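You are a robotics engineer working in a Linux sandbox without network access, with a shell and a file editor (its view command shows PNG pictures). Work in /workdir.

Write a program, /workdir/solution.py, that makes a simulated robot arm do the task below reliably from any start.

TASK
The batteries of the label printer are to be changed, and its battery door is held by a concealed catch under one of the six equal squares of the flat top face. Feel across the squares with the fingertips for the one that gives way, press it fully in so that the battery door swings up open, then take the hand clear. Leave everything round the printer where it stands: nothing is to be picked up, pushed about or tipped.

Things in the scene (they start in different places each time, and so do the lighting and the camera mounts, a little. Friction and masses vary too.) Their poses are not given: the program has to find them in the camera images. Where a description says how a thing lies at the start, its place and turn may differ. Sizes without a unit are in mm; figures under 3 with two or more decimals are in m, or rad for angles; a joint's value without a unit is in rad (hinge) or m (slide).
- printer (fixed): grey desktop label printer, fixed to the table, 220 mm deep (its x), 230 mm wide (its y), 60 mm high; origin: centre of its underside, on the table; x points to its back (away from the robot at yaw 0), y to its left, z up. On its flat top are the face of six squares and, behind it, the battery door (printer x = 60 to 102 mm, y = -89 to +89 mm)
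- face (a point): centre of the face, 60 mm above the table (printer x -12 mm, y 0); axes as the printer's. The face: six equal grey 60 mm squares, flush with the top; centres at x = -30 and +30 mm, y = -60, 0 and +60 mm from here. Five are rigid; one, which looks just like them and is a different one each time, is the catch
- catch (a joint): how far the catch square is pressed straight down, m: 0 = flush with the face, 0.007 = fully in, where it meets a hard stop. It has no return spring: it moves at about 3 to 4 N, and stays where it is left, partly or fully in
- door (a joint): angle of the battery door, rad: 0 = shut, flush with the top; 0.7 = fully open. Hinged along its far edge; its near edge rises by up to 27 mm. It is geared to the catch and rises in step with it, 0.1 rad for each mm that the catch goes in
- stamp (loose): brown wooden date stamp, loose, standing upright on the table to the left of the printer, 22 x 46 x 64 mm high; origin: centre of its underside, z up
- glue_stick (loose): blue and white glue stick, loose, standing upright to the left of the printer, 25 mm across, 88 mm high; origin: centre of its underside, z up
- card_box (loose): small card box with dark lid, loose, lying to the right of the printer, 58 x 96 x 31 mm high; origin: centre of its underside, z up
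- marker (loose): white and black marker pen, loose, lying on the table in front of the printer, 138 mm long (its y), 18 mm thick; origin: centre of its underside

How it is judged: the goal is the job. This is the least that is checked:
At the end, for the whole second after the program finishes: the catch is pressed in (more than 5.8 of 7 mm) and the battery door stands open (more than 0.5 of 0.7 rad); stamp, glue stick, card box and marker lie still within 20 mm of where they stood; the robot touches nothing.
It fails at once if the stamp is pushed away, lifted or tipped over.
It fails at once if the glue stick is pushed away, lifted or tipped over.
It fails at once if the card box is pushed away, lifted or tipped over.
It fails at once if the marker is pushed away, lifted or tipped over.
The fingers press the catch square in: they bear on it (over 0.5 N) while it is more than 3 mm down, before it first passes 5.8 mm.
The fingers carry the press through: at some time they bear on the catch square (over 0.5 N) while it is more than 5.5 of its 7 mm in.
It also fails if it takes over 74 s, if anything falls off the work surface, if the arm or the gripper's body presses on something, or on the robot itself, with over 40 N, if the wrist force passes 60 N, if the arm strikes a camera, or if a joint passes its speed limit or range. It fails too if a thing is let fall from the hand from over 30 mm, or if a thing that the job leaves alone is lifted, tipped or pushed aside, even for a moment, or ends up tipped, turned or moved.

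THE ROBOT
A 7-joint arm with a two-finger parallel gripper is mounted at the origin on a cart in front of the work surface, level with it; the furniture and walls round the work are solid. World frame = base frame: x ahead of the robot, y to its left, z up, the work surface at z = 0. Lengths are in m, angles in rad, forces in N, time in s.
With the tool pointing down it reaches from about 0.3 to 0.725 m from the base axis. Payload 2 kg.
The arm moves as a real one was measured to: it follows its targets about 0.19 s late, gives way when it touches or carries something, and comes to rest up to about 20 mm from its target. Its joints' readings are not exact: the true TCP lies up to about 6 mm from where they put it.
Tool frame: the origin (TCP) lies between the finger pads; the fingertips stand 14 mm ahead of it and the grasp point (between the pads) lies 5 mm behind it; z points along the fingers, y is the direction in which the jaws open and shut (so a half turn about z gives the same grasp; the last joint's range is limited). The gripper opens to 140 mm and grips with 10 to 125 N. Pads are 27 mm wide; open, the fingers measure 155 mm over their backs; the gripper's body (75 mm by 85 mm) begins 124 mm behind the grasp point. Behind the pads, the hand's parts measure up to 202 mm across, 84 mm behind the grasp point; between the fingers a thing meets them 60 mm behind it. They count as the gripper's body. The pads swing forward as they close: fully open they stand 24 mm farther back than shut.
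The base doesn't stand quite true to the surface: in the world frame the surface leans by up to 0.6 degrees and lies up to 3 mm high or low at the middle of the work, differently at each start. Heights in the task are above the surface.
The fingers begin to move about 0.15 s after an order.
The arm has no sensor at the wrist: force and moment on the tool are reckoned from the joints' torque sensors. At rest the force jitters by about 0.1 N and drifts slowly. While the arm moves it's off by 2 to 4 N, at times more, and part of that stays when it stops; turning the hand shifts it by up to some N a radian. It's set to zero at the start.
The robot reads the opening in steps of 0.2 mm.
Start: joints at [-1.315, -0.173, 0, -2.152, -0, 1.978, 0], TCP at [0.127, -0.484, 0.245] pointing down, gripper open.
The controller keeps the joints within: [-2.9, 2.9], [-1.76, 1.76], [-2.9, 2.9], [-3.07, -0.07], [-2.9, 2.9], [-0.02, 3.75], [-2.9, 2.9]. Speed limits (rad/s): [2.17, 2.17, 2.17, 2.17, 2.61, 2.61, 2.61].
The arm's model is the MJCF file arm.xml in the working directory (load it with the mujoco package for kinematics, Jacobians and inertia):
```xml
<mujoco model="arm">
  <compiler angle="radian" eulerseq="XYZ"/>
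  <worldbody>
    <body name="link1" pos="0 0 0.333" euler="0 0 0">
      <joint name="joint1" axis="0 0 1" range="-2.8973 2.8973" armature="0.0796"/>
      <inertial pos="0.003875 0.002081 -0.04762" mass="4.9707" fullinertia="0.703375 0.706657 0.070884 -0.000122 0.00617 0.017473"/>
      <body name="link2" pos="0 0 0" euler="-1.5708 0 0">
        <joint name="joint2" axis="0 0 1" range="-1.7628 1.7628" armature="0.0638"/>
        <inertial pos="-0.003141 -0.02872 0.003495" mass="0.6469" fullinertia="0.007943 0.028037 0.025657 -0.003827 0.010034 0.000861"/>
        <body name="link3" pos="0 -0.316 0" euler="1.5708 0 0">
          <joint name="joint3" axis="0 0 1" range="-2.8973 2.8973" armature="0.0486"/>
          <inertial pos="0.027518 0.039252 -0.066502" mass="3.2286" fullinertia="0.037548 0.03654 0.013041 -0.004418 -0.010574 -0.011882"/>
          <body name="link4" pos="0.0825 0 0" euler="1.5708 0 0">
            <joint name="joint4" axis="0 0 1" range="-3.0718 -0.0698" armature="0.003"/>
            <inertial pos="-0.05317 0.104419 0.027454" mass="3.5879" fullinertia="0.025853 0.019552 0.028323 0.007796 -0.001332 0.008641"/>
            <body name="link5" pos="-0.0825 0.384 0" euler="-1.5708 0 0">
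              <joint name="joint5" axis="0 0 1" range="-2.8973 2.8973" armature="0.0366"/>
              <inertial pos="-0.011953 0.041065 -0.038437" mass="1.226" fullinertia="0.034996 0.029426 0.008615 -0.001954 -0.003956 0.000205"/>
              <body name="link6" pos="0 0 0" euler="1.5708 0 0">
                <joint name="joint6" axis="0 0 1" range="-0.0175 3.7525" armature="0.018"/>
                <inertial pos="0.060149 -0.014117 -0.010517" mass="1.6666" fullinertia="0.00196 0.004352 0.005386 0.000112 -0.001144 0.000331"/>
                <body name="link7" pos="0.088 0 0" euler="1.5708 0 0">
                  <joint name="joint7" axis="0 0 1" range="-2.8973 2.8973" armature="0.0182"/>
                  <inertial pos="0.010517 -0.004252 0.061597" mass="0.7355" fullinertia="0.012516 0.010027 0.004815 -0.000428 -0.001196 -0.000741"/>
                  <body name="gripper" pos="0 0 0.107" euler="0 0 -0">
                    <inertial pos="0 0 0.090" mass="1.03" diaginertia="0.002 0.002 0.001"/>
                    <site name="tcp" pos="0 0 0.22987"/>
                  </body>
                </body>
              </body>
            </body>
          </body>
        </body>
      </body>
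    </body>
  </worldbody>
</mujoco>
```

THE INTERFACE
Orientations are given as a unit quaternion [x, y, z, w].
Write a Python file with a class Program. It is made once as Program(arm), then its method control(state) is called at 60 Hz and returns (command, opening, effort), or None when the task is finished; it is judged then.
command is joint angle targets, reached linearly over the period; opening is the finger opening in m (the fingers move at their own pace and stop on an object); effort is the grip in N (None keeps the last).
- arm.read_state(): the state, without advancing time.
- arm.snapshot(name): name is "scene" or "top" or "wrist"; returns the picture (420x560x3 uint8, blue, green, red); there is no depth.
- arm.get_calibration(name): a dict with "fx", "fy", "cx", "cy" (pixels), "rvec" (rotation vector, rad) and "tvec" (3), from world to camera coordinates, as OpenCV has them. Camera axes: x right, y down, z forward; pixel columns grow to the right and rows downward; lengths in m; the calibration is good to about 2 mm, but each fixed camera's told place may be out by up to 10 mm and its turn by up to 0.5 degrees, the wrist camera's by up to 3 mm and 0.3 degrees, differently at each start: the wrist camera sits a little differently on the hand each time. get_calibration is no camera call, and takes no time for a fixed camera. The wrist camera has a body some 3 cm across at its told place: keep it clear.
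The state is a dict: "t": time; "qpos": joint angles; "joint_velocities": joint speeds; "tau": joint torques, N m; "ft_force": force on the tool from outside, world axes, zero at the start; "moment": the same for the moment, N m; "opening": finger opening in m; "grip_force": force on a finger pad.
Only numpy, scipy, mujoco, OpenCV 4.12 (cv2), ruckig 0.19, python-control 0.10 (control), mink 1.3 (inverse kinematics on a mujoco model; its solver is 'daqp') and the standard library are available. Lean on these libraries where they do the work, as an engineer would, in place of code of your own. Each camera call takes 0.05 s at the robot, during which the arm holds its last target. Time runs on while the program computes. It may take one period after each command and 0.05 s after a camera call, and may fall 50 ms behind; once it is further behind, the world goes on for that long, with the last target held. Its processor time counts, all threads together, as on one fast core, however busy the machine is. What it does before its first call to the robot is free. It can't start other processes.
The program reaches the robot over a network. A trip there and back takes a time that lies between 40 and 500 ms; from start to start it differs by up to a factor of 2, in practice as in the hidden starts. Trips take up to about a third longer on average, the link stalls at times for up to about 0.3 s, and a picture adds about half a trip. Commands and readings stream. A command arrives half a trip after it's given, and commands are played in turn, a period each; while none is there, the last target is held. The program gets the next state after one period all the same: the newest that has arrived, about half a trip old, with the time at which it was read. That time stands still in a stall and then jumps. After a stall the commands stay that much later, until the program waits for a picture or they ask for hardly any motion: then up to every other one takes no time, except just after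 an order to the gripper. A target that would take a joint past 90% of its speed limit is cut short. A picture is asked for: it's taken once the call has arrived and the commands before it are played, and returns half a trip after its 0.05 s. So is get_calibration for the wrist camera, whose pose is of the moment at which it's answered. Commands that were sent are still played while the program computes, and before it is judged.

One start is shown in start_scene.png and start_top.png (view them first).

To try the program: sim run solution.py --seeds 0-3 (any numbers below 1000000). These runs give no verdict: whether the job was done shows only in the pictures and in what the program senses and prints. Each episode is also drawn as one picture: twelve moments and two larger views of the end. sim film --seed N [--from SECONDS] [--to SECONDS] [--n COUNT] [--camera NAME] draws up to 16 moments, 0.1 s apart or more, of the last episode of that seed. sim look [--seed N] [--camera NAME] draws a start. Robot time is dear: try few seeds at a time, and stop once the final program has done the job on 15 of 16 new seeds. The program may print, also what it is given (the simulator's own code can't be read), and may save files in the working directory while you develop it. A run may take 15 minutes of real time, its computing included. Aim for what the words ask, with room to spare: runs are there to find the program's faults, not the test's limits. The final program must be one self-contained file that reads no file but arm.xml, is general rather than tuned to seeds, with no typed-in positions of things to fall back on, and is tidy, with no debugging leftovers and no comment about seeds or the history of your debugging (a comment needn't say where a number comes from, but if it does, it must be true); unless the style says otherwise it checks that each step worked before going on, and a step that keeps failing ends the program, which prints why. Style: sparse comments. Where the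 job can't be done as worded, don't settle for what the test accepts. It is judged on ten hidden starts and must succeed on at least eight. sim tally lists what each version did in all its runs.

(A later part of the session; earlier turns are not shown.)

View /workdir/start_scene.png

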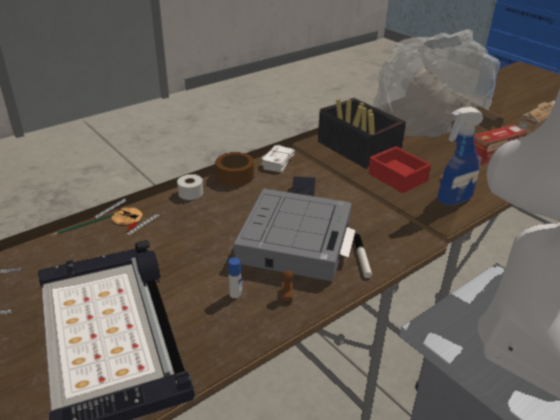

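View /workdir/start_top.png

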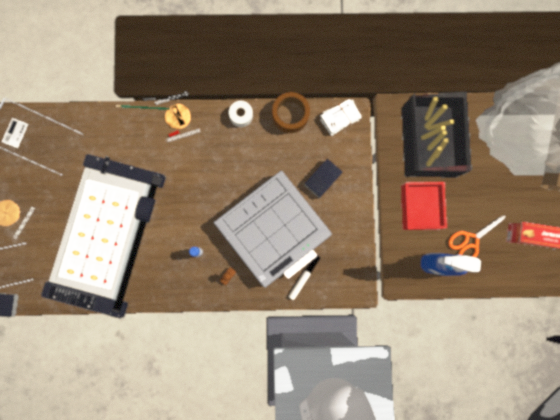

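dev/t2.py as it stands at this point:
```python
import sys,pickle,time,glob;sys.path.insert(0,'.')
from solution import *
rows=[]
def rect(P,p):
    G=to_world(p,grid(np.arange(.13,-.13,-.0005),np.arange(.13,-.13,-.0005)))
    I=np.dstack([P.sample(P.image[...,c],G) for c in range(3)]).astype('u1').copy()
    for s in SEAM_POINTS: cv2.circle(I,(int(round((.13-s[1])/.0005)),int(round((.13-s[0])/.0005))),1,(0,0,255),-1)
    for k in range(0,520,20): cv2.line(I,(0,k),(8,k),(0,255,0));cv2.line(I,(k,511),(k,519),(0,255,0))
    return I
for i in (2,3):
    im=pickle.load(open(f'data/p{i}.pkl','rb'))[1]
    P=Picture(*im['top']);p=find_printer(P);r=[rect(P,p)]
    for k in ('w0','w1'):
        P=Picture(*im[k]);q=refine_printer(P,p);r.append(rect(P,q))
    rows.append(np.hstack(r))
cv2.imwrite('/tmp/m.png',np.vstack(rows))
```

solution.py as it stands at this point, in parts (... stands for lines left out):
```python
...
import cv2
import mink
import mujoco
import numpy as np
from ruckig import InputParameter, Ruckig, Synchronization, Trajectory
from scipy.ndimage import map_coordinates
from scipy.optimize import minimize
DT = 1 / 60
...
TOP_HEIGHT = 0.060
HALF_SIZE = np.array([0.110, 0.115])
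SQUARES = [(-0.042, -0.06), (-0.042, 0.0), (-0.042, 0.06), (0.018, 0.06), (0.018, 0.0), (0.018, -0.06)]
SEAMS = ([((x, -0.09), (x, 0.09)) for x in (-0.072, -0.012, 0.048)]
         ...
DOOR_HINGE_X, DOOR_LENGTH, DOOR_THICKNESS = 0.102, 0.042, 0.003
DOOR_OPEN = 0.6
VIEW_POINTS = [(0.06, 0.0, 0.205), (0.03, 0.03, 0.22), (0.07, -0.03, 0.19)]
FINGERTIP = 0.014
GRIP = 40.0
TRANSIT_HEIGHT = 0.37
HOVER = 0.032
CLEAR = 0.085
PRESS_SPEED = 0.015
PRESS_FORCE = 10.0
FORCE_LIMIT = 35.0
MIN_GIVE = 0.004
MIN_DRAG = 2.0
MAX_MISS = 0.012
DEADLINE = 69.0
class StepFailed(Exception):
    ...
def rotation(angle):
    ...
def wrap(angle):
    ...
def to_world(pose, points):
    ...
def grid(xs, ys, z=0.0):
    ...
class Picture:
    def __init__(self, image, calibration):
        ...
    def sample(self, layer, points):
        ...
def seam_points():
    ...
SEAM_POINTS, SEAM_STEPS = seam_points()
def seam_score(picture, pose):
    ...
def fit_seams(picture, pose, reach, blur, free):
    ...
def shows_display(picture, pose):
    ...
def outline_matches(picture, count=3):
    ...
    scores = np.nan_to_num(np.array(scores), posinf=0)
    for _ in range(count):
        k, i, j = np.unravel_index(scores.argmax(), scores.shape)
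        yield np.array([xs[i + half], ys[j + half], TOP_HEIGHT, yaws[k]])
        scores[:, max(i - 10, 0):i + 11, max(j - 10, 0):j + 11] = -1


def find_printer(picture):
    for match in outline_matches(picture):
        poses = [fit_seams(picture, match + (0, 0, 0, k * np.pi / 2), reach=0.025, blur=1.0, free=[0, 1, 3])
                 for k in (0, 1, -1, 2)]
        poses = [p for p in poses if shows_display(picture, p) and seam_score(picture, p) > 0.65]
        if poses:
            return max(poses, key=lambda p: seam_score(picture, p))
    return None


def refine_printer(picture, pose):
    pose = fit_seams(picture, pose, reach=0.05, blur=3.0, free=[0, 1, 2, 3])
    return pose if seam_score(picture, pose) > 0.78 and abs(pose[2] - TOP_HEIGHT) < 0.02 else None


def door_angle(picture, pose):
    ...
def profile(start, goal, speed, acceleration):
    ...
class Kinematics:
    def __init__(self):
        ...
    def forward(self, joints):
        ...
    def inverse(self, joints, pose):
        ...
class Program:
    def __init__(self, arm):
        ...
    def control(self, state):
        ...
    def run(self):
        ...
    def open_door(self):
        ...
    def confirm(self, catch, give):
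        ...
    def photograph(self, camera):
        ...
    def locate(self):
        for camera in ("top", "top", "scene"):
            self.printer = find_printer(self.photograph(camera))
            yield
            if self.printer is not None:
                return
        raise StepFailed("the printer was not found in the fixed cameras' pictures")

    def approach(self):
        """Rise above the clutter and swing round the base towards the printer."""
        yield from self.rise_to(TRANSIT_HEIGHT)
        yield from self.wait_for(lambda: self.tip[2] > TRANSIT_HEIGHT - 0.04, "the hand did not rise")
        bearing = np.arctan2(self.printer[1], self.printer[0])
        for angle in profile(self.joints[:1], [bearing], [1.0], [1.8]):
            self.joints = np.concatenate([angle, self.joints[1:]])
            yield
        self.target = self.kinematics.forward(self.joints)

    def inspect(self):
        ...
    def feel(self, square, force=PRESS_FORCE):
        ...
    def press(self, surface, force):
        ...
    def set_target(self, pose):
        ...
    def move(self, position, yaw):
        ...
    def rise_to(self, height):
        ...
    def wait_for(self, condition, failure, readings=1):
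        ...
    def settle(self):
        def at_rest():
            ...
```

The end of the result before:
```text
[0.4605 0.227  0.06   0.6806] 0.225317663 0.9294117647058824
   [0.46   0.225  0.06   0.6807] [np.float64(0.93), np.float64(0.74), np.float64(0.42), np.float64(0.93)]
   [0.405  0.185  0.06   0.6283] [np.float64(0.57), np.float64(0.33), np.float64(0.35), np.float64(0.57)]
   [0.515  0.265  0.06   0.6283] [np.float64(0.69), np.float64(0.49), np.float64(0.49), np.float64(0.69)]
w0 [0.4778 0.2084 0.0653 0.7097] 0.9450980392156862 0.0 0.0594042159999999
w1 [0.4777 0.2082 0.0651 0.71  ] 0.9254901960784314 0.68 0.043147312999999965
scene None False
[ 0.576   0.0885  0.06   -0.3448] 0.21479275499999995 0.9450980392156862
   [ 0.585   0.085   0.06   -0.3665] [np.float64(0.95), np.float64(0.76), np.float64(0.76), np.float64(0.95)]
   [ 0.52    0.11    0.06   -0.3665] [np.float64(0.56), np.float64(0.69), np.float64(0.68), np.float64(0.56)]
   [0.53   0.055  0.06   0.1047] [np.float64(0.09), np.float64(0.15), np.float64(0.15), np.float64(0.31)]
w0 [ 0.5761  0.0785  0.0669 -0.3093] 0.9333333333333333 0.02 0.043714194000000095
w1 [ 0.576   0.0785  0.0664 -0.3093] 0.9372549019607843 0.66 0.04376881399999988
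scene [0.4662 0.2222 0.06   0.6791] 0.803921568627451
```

```bash
cd /workdir; sed -i 's/for camera in ("top", "top", "scene"):/for _ in range(3):/; s/find_printer(self.photograph(camera))/find_printer(self.photograph("top"))/; s/in the fixed cameras. pictures/in the top camera'"'"'s picture/' solution.py
for s in $(seq 10 39); do sim look --seed $s --camera top; done >/dev/null
cat > dev/t3.py <<'E'
import sys,pickle,glob;sys.path.insert(0,'.')
from solution import *
np.set_printoptions(precision=3,suppress=True)
c=pickle.load(open('data/g0.pkl','rb'))['top'][1];o=[]
for i in list(range(1,7))+list(range(9,39)):
    P=Picture(cv2.imread(f'pics/look_{i}.png'),c);p=find_printer(P)
    print(i,p,p is not None and round(seam_score(P,p),2))
    if p is None: o.append(cv2.resize(P.image,(240,240)).astype('u1'));continue
    G=to_world(p,grid(np.linspace(.18,-.18,240),np.linspace(.18,-.18,240)))
    o.append(np.dstack([P.sample(P.image[...,k],G) for k in range(3)]).astype('u1'))
cv2.imwrite('/tmp/m.png',np.vstack([np.hstack(o[k:k+6]) for k in range(0,36,6)]))
E
python dev/t3.py
```

View /tmp/m.png

```text
1 [0.46  0.227 0.06  0.68 ] 0.94
2 [ 0.526  0.098  0.06  -0.273] 0.9
3 [0.51  0.08  0.06  0.053] 0.84
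4 [ 0.509  0.258  0.06  -0.14 ] 0.93
5 [ 0.533  0.201  0.06  -0.133] 0.84
6 [ 0.546  0.109  0.06  -0.126] 0.89
9 [ 0.576  0.103  0.06  -0.238] 0.77
10 [ 0.514  0.218  0.06  -0.582] 0.96
11 [ 0.516  0.206  0.06  -0.142] 0.87
12 [ 0.551  0.132  0.06  -0.22 ] 0.93
13 [0.462 0.2   0.06  0.234] 0.96
14 [ 0.481  0.121  0.06  -0.487] 0.95
15 [ 0.537  0.141  0.06  -0.067] 0.8
16 [0.562 0.144 0.06  0.109] 0.91
17 [ 0.493  0.123  0.06  -0.476] 0.8
18 [ 0.512  0.213  0.06  -0.291] 0.87
19 [ 0.45   0.144  0.06  -0.048] 0.71
20 [ 0.442  0.186  0.06  -0.382] 0.94
21 [0.504 0.076 0.06  0.075] 0.82
22 [ 0.481  0.198  0.06  -0.358] 0.89
23 [ 0.533  0.103  0.06  -0.019] 0.87
24 [0.446 0.117 0.06  0.303] 0.93
25 [0.539 0.198 0.06  0.385] 0.89
26 [ 0.561  0.113  0.06  -0.164] 0.84
27 [0.495 0.226 0.06  0.105] 0.91
28 [ 0.503  0.185  0.06  -0.247] 0.93
29 [0.494 0.146 0.06  0.061] 0.8
30 [0.545 0.104 0.06  0.306] 0.9
31 [ 0.478  0.23   0.06  -0.157] 0.92
32 [ 0.437  0.193  0.06  -0.115] 0.86
33 [ 0.443  0.157  0.06  -0.02 ] 0.87
34 [0.531 0.198 0.06  0.183] 0.95
35 [ 0.497  0.101  0.06  -0.078] 0.85
36 [ 0.45   0.116  0.06  -0.144] 0.89
37 [0.519 0.08  0.06  0.075] 0.88
38 [0.483 0.188 0.06  0.016] 0.83
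```

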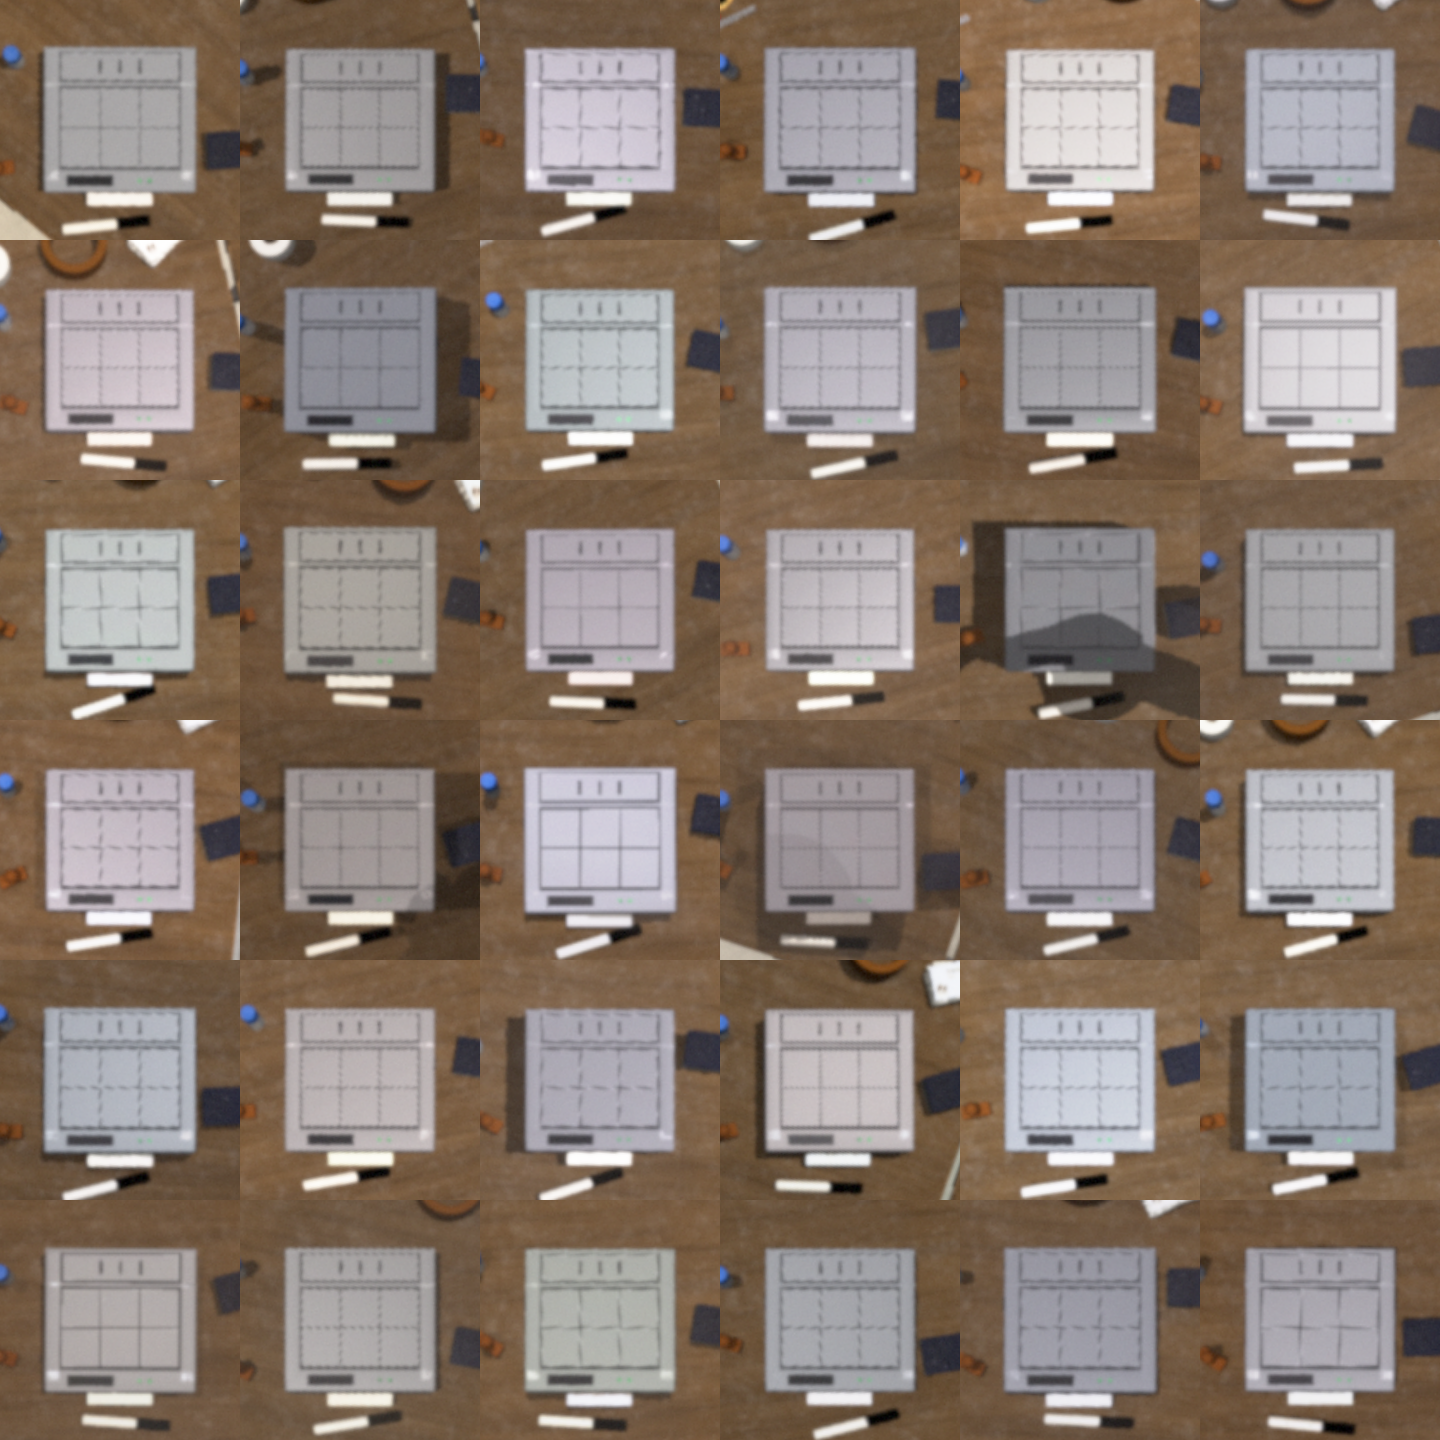

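```bash
cd /workdir; python - <<'E'
s=open('solution.py').read()
a=s.index('def find_printer');b=s.index('def refine_printer')
s=s[:a]+'''def find_printer(picture):
    poses = [fit_seams(picture, match + (0, 0, 0, k * np.pi / 2), reach=0.025, blur=1.0, free=[0, 1, 3])
             for match in outline_matches(picture) for k in (0, 1, -1, 2)]
    poses = [p for p in poses if shows_display(picture, p) and seam_score(picture, p) > 0.5]
    return max(poses, key=lambda p: seam_score(picture, p), default=None)


'''+s[b:]
open('solution.py','w').write(s)
E
python dev/t3.py | awk '{print $NF}' | xargs
cat > dev/tail.py <<'E'

import pickle,os
np.set_printoptions(precision=4,suppress=True)
_P=Program
class Program(_P):
    def __init__(s,arm):
        s.log=[];s.ims=[];super().__init__(arm)
    def photograph(s,c):
        p=super().photograph(c);s.ims.append((p.image.astype('u1'),p.calibration));return p
    def inspect(s):
        p0=s.printer;a=yield from super().inspect();print('inspect t=%.1f'%s.state['t'],p0,s.printer,a);return a
    def press(s,z,f):
        t=s.state['t'];h=s.tip[2];r=yield from super().press(z,f)
        print('press t=%.1f-%.1f hover %.4f'%(t,s.state['t'],h-r[0][2]),(r[0]-s.printer[:3])@rotation(s.printer[3]),'drag %.1f'%r[1],s.state['ft_force']);return r
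    def control(s,st):
        r=super().control(st)
        s.log.append(np.r_[st['t'],s.target[:3],s.tip,st['ft_force']])
        if r is None:
            n='data/r_%.0f_%.0f.pkl'%tuple(s.printer[:2]*1e3);print(n);pickle.dump((s.log,s.ims),open(n,'wb'))
        return r
E
cat solution.py dev/tail.py > dev/logged.py; sim run dev/logged.py --seeds 2,3,11,20
```

```text
0.94 0.9 0.84 0.93 0.84 0.89 0.77 0.96 0.87 0.93 0.96 0.95 0.8 0.91 0.8 0.87 0.71 0.94 0.82 0.89 0.87 0.93 0.89 0.84 0.91 0.93 0.8 0.9 0.92 0.86 0.87 0.95 0.85 0.89 0.88 0.83
seed 2: ran (30.61 s, 0.43 s of it while the program computed)
  peaks (forces smoothed over 0.04 s; joint_speed as a share of its limit): {'wrist_N': 16.38, 'joint_speed': 0.5}
  printed:
    inspect t=5.8 [ 0.5487  0.0962  0.06   -0.2877] [ 0.547   0.0856  0.0623 -0.2597] 0.03
    press t=8.8-12.5 hover 0.0304 [-0.0457 -0.0579 -0.0026] drag 0.6 [-5.0341 -0.1344 15.0605]
    press t=14.7-18.7 hover 0.0285 [-0.044  -0.0048 -0.0022] drag -1.0 [-5.9266  0.4498 14.7925]
    press t=21.1-25.3 hover 0.0348 [-0.0428  0.0578 -0.0086] drag 3.8 [-4.8164  0.3102 13.5633]
    inspect t=28.7 [ 0.547   0.0856  0.0623 -0.2597] [ 0.5468  0.0851  0.0611 -0.2605] 0.68
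    Square (-0.042, 0.06) gave way by 6.2 mm; door open 0.68 rad
    data/r_547_85.pkl
seed 3: ran (18.36 s, 0.43 s of it while the program computed)
  peaks (forces smoothed over 0.04 s; joint_speed as a share of its limit): {'wrist_N': 15.73, 'joint_speed': 0.47}
  printed:
    inspect t=5.7 [0.5263 0.0747 0.06   0.0589] [0.5308 0.073  0.0626 0.0856] 0.07
    press t=8.7-13.1 hover 0.0393 [-0.0447 -0.0579 -0.0115] drag 2.6 [-6.7858  0.9058 13.1537]
    inspect t=16.5 [0.5308 0.073  0.0626 0.0856] [0.5308 0.0727 0.0616 0.0851] 0.65
    Square (-0.042, -0.06) gave way at 2.6 N; door open 0.65 rad
    data/r_531_73.pkl
seed 11: ran (50.32 s, 0.46 s of it while the program computed)
  peaks (forces smoothed over 0.04 s; joint_speed as a share of its limit): {'wrist_N': 16.36, 'joint_speed': 0.46}
  printed:
    inspect t=6.6 [ 0.5441  0.2207  0.06   -0.5538] [ 0.5646  0.2155  0.0599 -0.5286] 0.0
    press t=9.6-13.3 hover 0.0289 [-0.0412 -0.0643 -0.0015] drag 0.0 [-2.4989 -1.2822 15.662 ]
    press t=15.6-19.7 hover 0.0272 [-0.0442 -0.0035 -0.0015] drag -0.1 [-2.6844 -1.7864 14.9641]
    press t=22.1-25.9 hover 0.0271 [-0.0427  0.0581 -0.0013] drag 0.1 [-3.6058 -1.6414 13.4031]
    press t=28.3-32.0 hover 0.0268 [ 0.0162  0.0597 -0.0009] drag -0.1 [-2.6609 -0.6043 14.009 ]
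    press t=34.4-38.3 hover 0.0250 [ 0.0192  0.0036 -0.0011] drag -0.3 [-3.7167 -1.1518 14.9234]
    press t=40.7-44.9 hover 0.0327 [ 0.0179 -0.0582 -0.0082] drag 2.6 [-3.1182 -0.5845 14.0514]
    inspect t=48.4 [ 0.5646  0.2155  0.0599 -0.5286] [ 0.5646  0.2142  0.0586 -0.5302] 0.67
    Square (0.018, -0.06) gave way by 6.9 mm; door open 0.67 rad
    data/r_565_214.pkl
seed 20: ran (42.61 s, 0.46 s of it while the program computed)
  peaks (forces smoothed over 0.04 s; joint_speed as a share of its limit): {'wrist_N': 16.34, 'joint_speed': 0.47}
  printed:
    inspect t=5.8 [ 0.4681  0.1175  0.06   -0.0496] [ 0.4758  0.1187  0.0653 -0.0218] 0.08
    press t=8.8-12.3 hover 0.0317 [-0.0455 -0.0568 -0.0032] drag 0.8 [-9.3916 -4.2615 15.1922]
    press t=14.6-18.3 hover 0.0301 [-0.0433 -0.0047 -0.0035] drag -0.7 [-9.0366 -4.7151 15.0933]
    press t=20.6-24.5 hover 0.0302 [-0.0423  0.0576 -0.0039] drag -0.1 [-8.3919 -5.5758 15.8914]
    press t=26.8-30.6 hover 0.0290 [ 0.0158  0.0634 -0.0034] drag -0.1 [-8.588  -3.7939 15.077 ]
    press t=32.9-37.2 hover 0.0333 [ 0.0197 -0.0001 -0.0101] drag 3.6 [-7.075  -4.0742 12.7962]
    inspect t=40.7 [ 0.4758  0.1187  0.0653 -0.0218] [ 0.4761  0.1185  0.0652 -0.0216] 0.67
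    Square (0.018, 0.0) gave way by 6.7 mm; door open 0.67 rad
    data/r_476_118.pkl
seed 2 drawn, picture: /workdir/pics/film_8_2.png
seed 3 drawn, picture: /workdir/pics/film_8_3.png
seed 11 drawn, picture: /workdir/pics/film_8_11.png
seed 20 drawn, picture: /workdir/pics/film_8_20.png
4 run
```

View /workdir/pics/film_8_11.png

```bash
cd /workdir; sim film --seed 11 --from 12 --to 44.5 --n 6 --camera wrist; python -c "
import pickle,cv2,numpy as np,glob
o=[]
for f in sorted(glob.glob('data/r_*')):
  im=pickle.load(open(f,'rb'))[1];o.append(np.vstack([im[1][0],im[-1][0]]))
cv2.imwrite('/tmp/m.png',np.hstack(o))"
```

View /tmp/m.png

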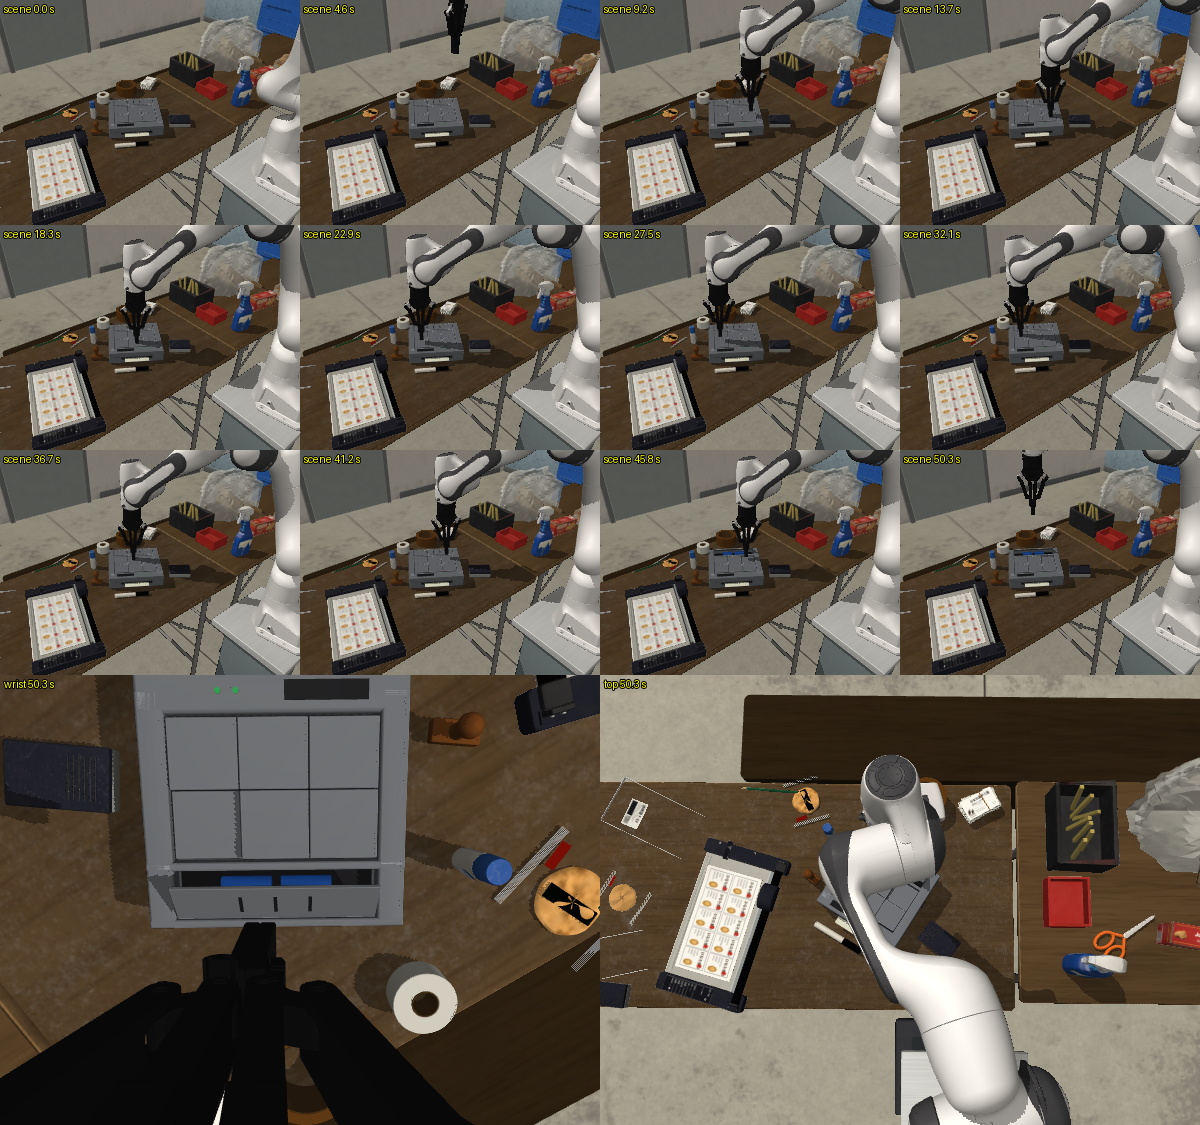

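```text
picture: /workdir/pics/part_0_11.png
```

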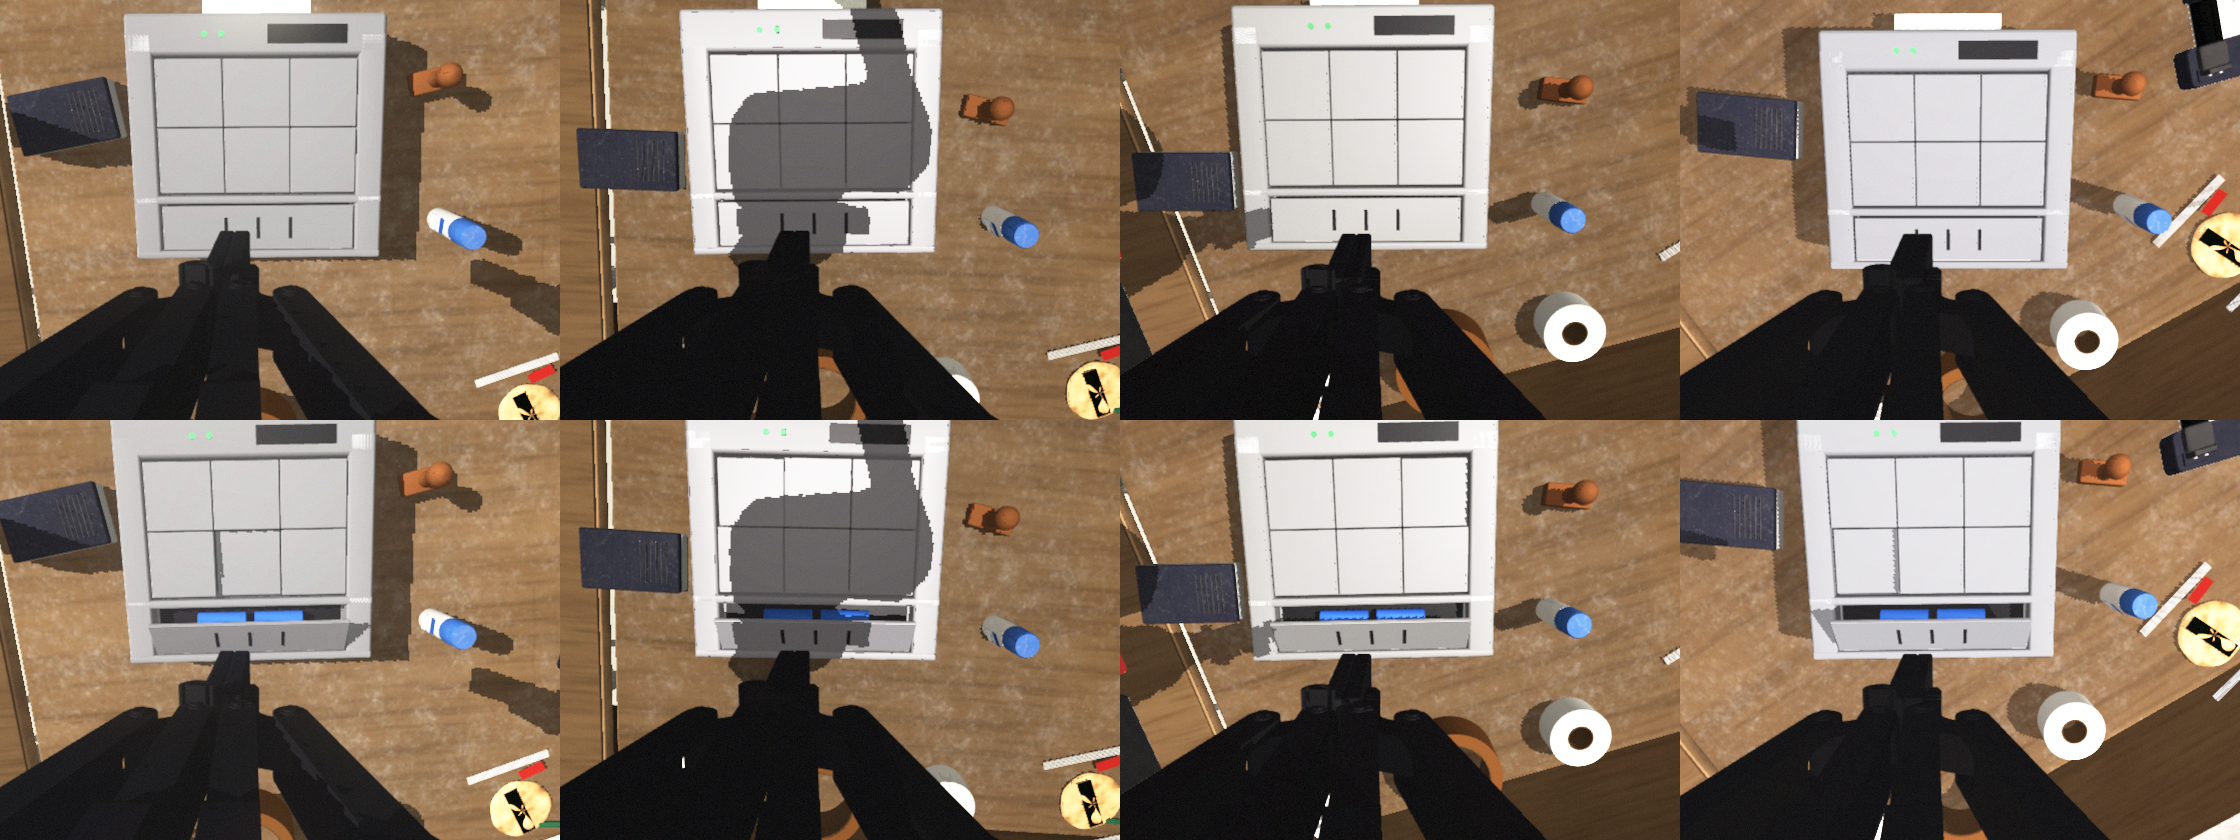

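View /workdir/pics/part_0_11.png

```bash
cd /workdir; sim film --seed 11 --from 2.2 --to 4.0 --n 8 --camera scene; python -c "
import pickle,numpy as np,glob
for f in sorted(glob.glob('data/r_*')):
  L=np.array(pickle.load(open(f,'rb'))[0]);d=np.hypot(L[:,4]-.35,L[:,5]+.25);print(f,'min tip z within 0.2 m of bottle',L[d<.2,6].min(),'max|F|',np.linalg.norm(L[:,7:],axis=1).max())"; ls -t pics | head -2
```

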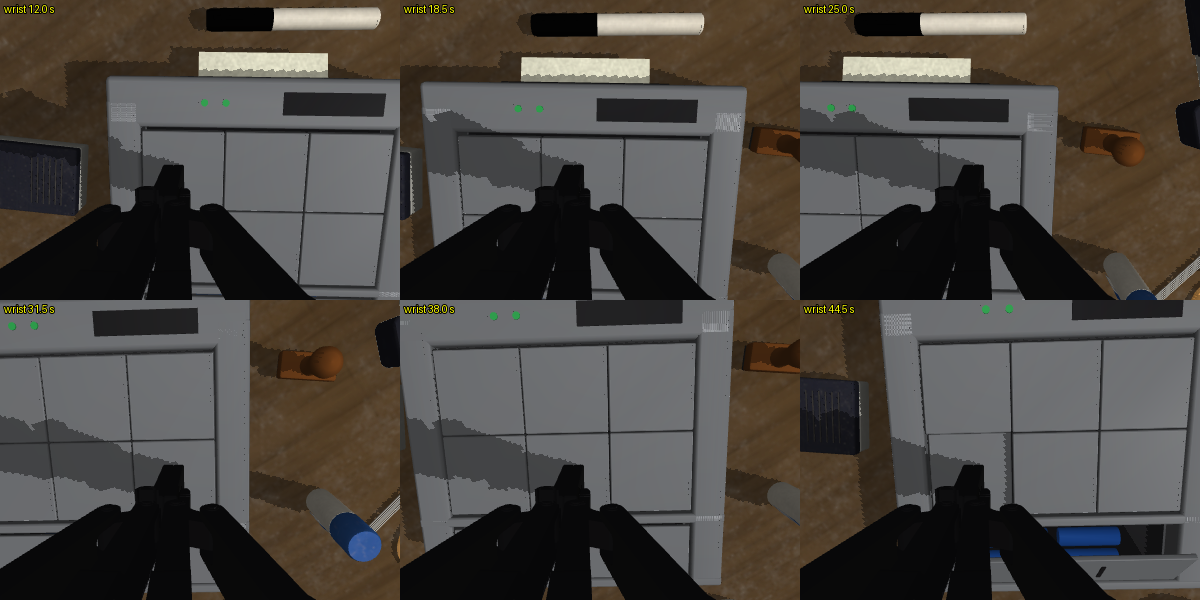

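```text
picture: /workdir/pics/part_1_11.png
data/r_476_118.pkl min tip z within 0.2 m of bottle 0.36106331390872454 max|F| 18.92539289450892
data/r_531_73.pkl min tip z within 0.2 m of bottle 0.36113106726827887 max|F| 14.915583561195433
data/r_547_85.pkl min tip z within 0.2 m of bottle 0.3611201087847376 max|F| 16.27930728150617
data/r_565_214.pkl min tip z within 0.2 m of bottle 0.3612215774185495 max|F| 15.986430110031941
part_1_11.png
part_0_11.png
```

```bash
cd /workdir; python - <<'E'
s=open('solution.py').read()
s=s.replace('''self.joints[1:]])
            yield
        self.target = self.kinematics.forward(self.joints)
''','''self.joints[1:]])
            self.target = self.kinematics.forward(self.joints)
            yield
''')
open('solution.py','w').write(s)
E
sim run solution.py --seeds 100-107
```

```text
seed 100: ran (31.22 s, 0.38 s of it while the program computed)
  peaks (forces smoothed over 0.04 s; joint_speed as a share of its limit): {'wrist_N': 14.69, 'joint_speed': 0.52}
  printed:
    Square (-0.042, 0.06) gave way by 7.0 mm; door open 0.67 rad
seed 101: ran (18.67 s, 0.42 s of it while the program computed)
  peaks (forces smoothed over 0.04 s; joint_speed as a share of its limit): {'wrist_N': 15.82, 'joint_speed': 0.52}
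  printed:
    Square (-0.042, -0.06) gave way at 3.6 N; door open 0.66 rad
seed 102: ran (18.02 s, 0.38 s of it while the program computed)
  peaks (forces smoothed over 0.04 s; joint_speed as a share of its limit): {'wrist_N': 15.75, 'joint_speed': 0.54}
  printed:
    Square (-0.042, -0.06) gave way at 4.2 N; door open 0.66 rad
seed 103: ran (35.4 s, 0.41 s of it while the program computed)
  peaks (forces smoothed over 0.04 s; joint_speed as a share of its limit): {'wrist_N': 14.61, 'joint_speed': 0.47}
  printed:
    Square (0.018, 0.06) gave way by 6.6 mm; door open 0.67 rad
seed 104: ran (42.57 s, 0.45 s of it while the program computed)
  peaks (forces smoothed over 0.04 s; joint_speed as a share of its limit): {'wrist_N': 15.46, 'joint_speed': 0.46}
  printed:
    Square (0.018, 0.0) gave way by 7.3 mm; door open 0.67 rad
seed 105: ran (23.62 s, 0.45 s of it while the program computed)
  peaks (forces smoothed over 0.04 s; joint_speed as a share of its limit): {'wrist_N': 16.56, 'joint_speed': 0.48}
  printed:
    Square (-0.042, 0.0) gave way by 7.0 mm; door open 0.67 rad
seed 106: ran (42.5 s, 0.38 s of it while the program computed)
  peaks (forces smoothed over 0.04 s; joint_speed as a share of its limit): {'wrist_N': 14.26, 'joint_speed': 0.49}
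  printed:
    Square (0.018, 0.0) gave way by 6.8 mm; door open 0.67 rad
seed 107: ran (48.34 s, 0.42 s of it while the program computed)
  peaks (forces smoothed over 0.04 s; joint_speed as a share of its limit): {'wrist_N': 15.19, 'joint_speed': 0.5}
  printed:
    Square (0.018, -0.06) gave way by 7.0 mm; door open 0.67 rad
seed 100 drawn, picture: /workdir/pics/film_16_100.png
seed 101 drawn, picture: /workdir/pics/film_16_101.png
seed 102 drawn, picture: /workdir/pics/film_16_102.png
seed 103 drawn, picture: /workdir/pics/film_16_103.png
seed 104 drawn, picture: /workdir/pics/film_16_104.png
seed 105 drawn, picture: /workdir/pics/film_16_105.png
seed 106 drawn, picture: /workdir/pics/film_16_106.png
seed 107 drawn, picture: /workdir/pics/film_16_107.png
8 run
```

```bash
cd /workdir; sim run solution.py --seeds 108-115; sim tally; python -c "
import cv2,numpy as np,glob
for n,r in (('a',range(100,108)),('b',range(108,116))):
  o=[]
  for s in r:
    I=cv2.imread(glob.glob(f'pics/film_*_{s}.png')[0])
    z=lambda A:cv2.resize(A[60:190,60:230],(340,260),interpolation=cv2.INTER_CUBIC)
    o.append(np.hstack([z(I[:225,:300]),z(I[450:675,900:]),cv2.resize(I[675:,:600],(347,260),interpolation=cv2.INTER_AREA)]))
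  cv2.imwrite(f'/tmp/{n}.png',np.vstack([np.hstack(o[k:k+2]) for k in range(0,8,2)]))"
```

View /tmp/a.png

View /tmp/b.png

```text
seed 108: ran (41.78 s, 0.45 s of it while the program computed)
  peaks (forces smoothed over 0.04 s; joint_speed as a share of its limit): {'wrist_N': 15.93, 'joint_speed': 0.47}
  printed:
    Square (0.018, 0.0) gave way by 6.4 mm; door open 0.67 rad
seed 109: ran (18.47 s, 0.37 s of it while the program computed)
  peaks (forces smoothed over 0.04 s; joint_speed as a share of its limit): {'wrist_N': 12.44, 'joint_speed': 0.47}
  printed:
    Square (-0.042, -0.06) gave way at 4.3 N; door open 0.68 rad
seed 110: ran (19.1 s, 0.43 s of it while the program computed)
  peaks (forces smoothed over 0.04 s; joint_speed as a share of its limit): {'wrist_N': 15.34, 'joint_speed': 0.56}
  printed:
    Square (-0.042, -0.06) gave way at 3.9 N; door open 0.67 rad
seed 111: ran (35.0 s, 0.45 s of it while the program computed)
  peaks (forces smoothed over 0.04 s; joint_speed as a share of its limit): {'wrist_N': 16.11, 'joint_speed': 0.47}
  printed:
    Square (0.018, 0.06) gave way by 7.2 mm; door open 0.68 rad
seed 112: ran (25.11 s, 0.42 s of it while the program computed)
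  peaks (forces smoothed over 0.04 s; joint_speed as a share of its limit): {'wrist_N': 17.01, 'joint_speed': 0.49}
  printed:
    Square (-0.042, 0.0) gave way by 7.1 mm; door open 0.67 rad
seed 113: ran (23.59 s, 0.43 s of it while the program computed)
  peaks (forces smoothed over 0.04 s; joint_speed as a share of its limit): {'wrist_N': 14.93, 'joint_speed': 0.49}
  printed:
    Square (-0.042, 0.0) gave way by 6.9 mm; door open 0.66 rad
seed 114: ran (30.22 s, 0.47 s of it while the program computed)
  peaks (forces smoothed over 0.04 s; joint_speed as a share of its limit): {'wrist_N': 13.74, 'joint_speed': 0.47}
  printed:
    Square (-0.042, 0.06) gave way by 7.4 mm; door open 0.67 rad
seed 115: ran (33.87 s, 0.37 s of it while the program computed)
  peaks (forces smoothed over 0.04 s; joint_speed as a share of its limit): {'wrist_N': 14.83, 'joint_speed': 0.47}
  printed:
    Square (0.018, 0.06) gave way by 7.2 mm; door open 0.69 rad
seed 108 drawn, picture: /workdir/pics/film_24_108.png
seed 109 drawn, picture: /workdir/pics/film_24_109.png
seed 110 drawn, picture: /workdir/pics/film_24_110.png
seed 111 drawn, picture: /workdir/pics/film_24_111.png
seed 112 drawn, picture: /workdir/pics/film_24_112.png
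seed 113 drawn, picture: /workdir/pics/film_24_113.png
seed 114 drawn, picture: /workdir/pics/film_24_114.png
seed 115 drawn, picture: /workdir/pics/film_24_115.png
8 run
version 1, dev/grab.py: 2 runs, on seeds 0-1; peak wrist force 0 N, highest fall 0 mm, largest shift of a thing to be left alone 0 mm
version 2, dev/probe.py: 2 runs, on seeds 0-1; peak wrist force 17 N, highest fall 0 mm, largest shift of a thing to be left alone 0 mm
version 3, dev/logged.py: 4 runs, on seeds 2-3,11,20; peak wrist force 16 N, highest fall 0 mm, largest shift of a thing to be left alone 0 mm
version 4, solution.py as it stands: 16 runs, on seeds 100-115; peak wrist force 17 N, highest fall 0 mm, largest shift of a thing to be left alone 0 mm
```

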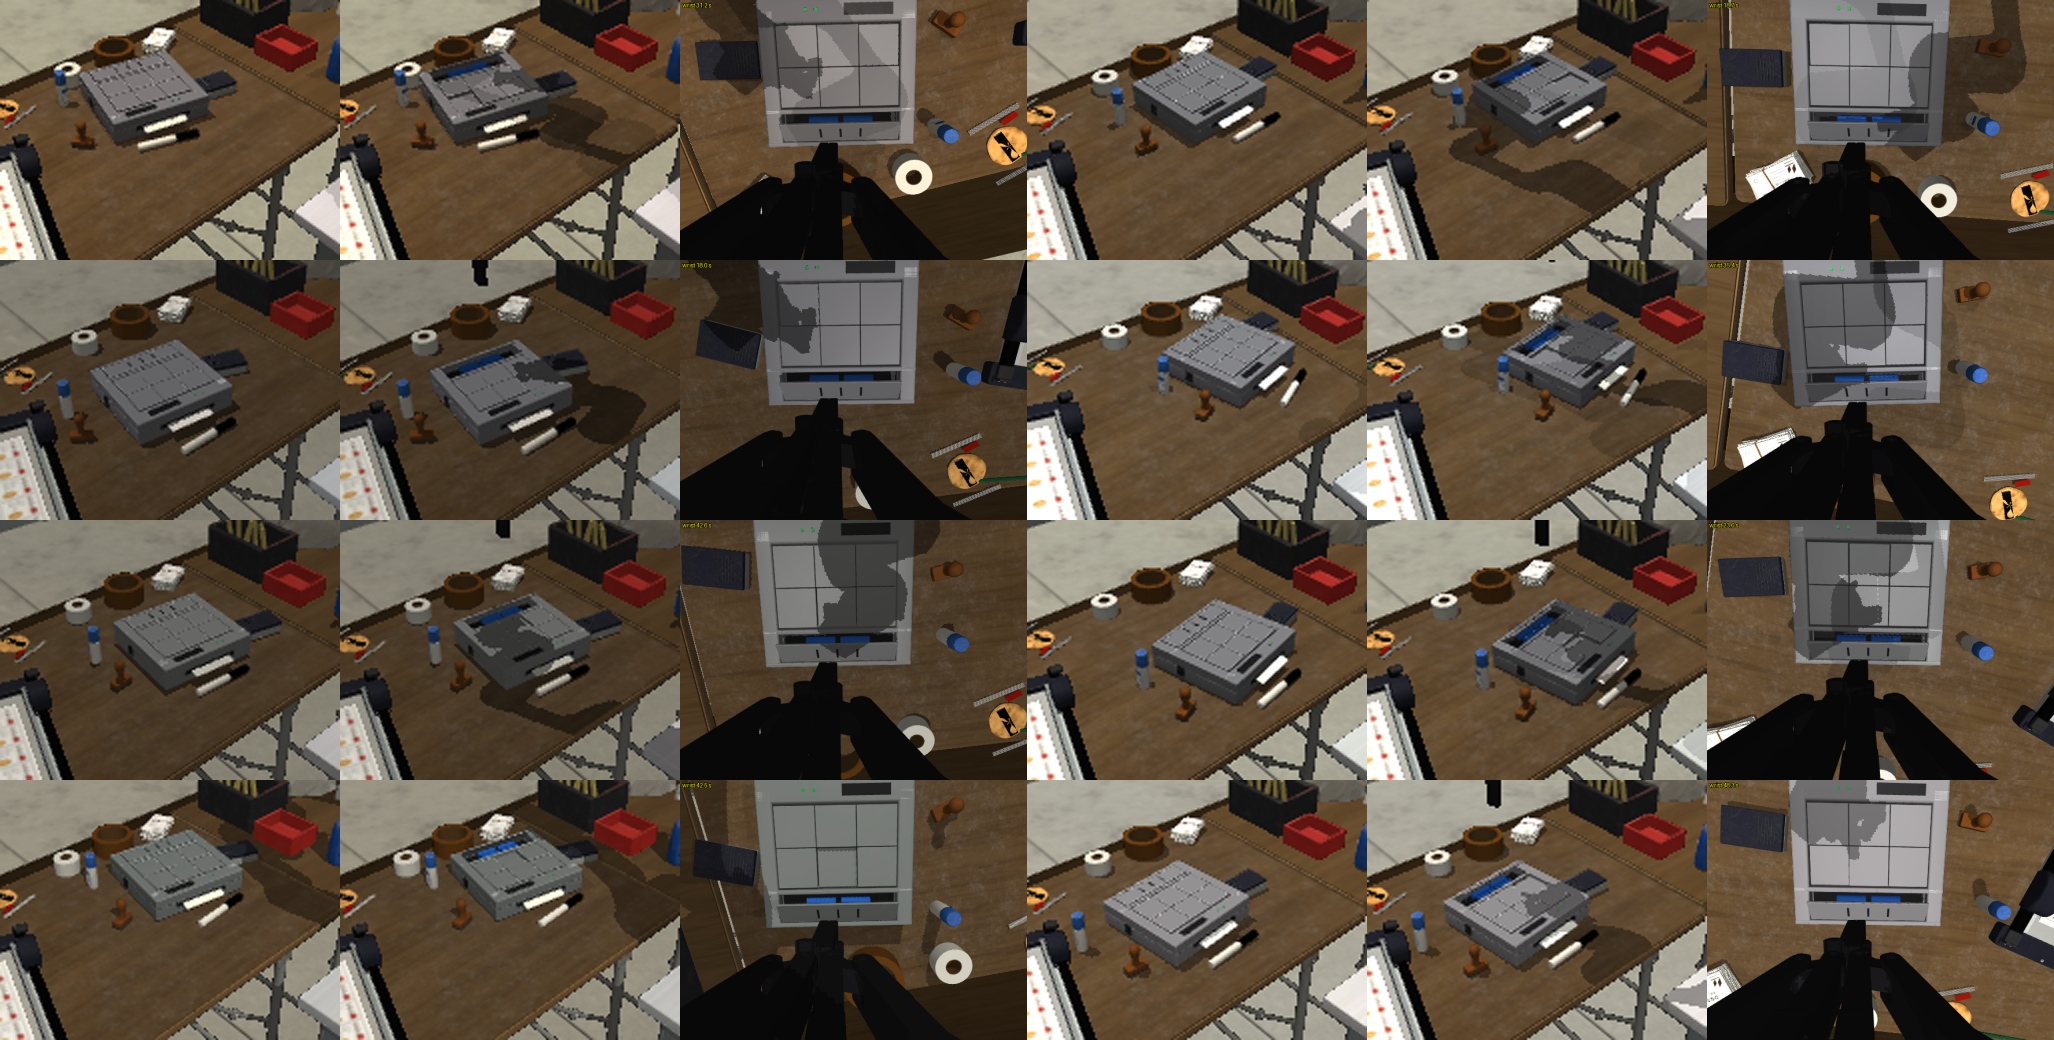

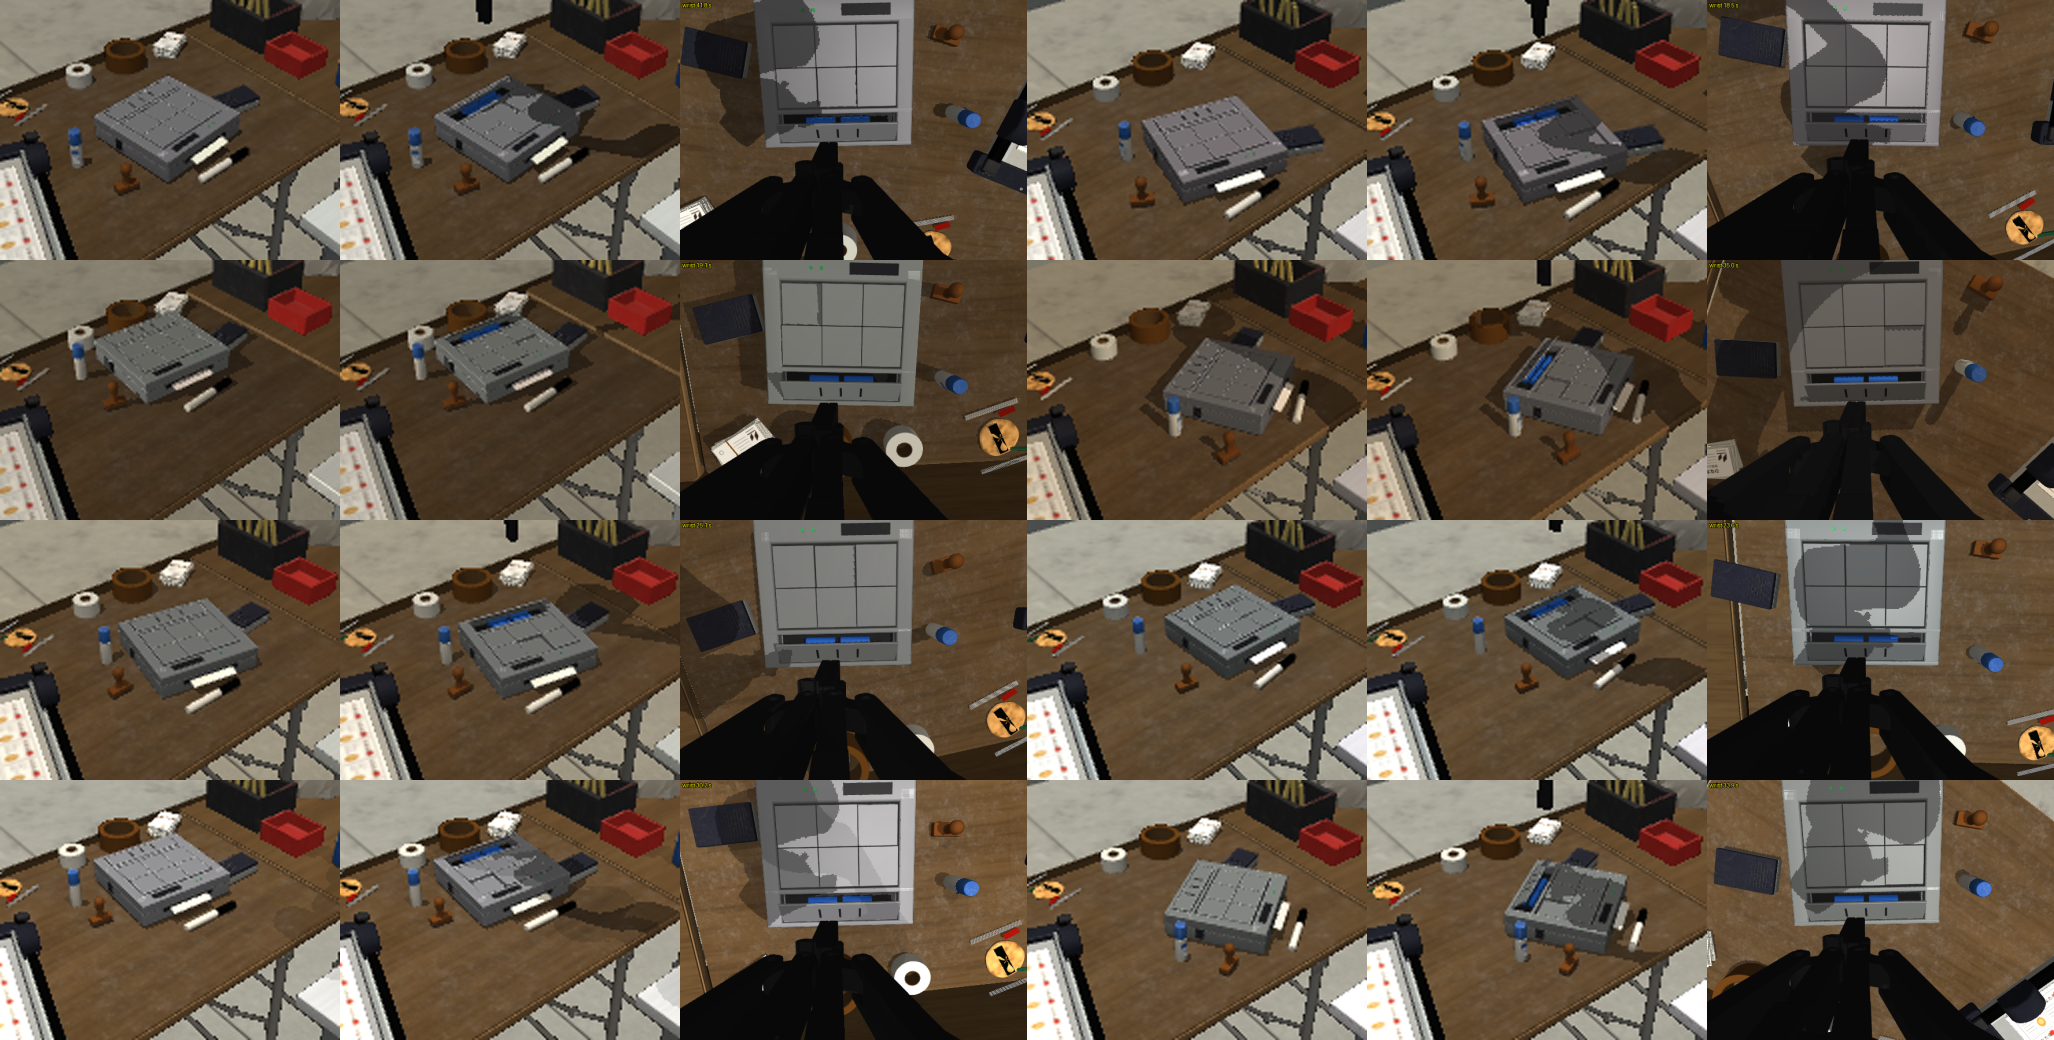

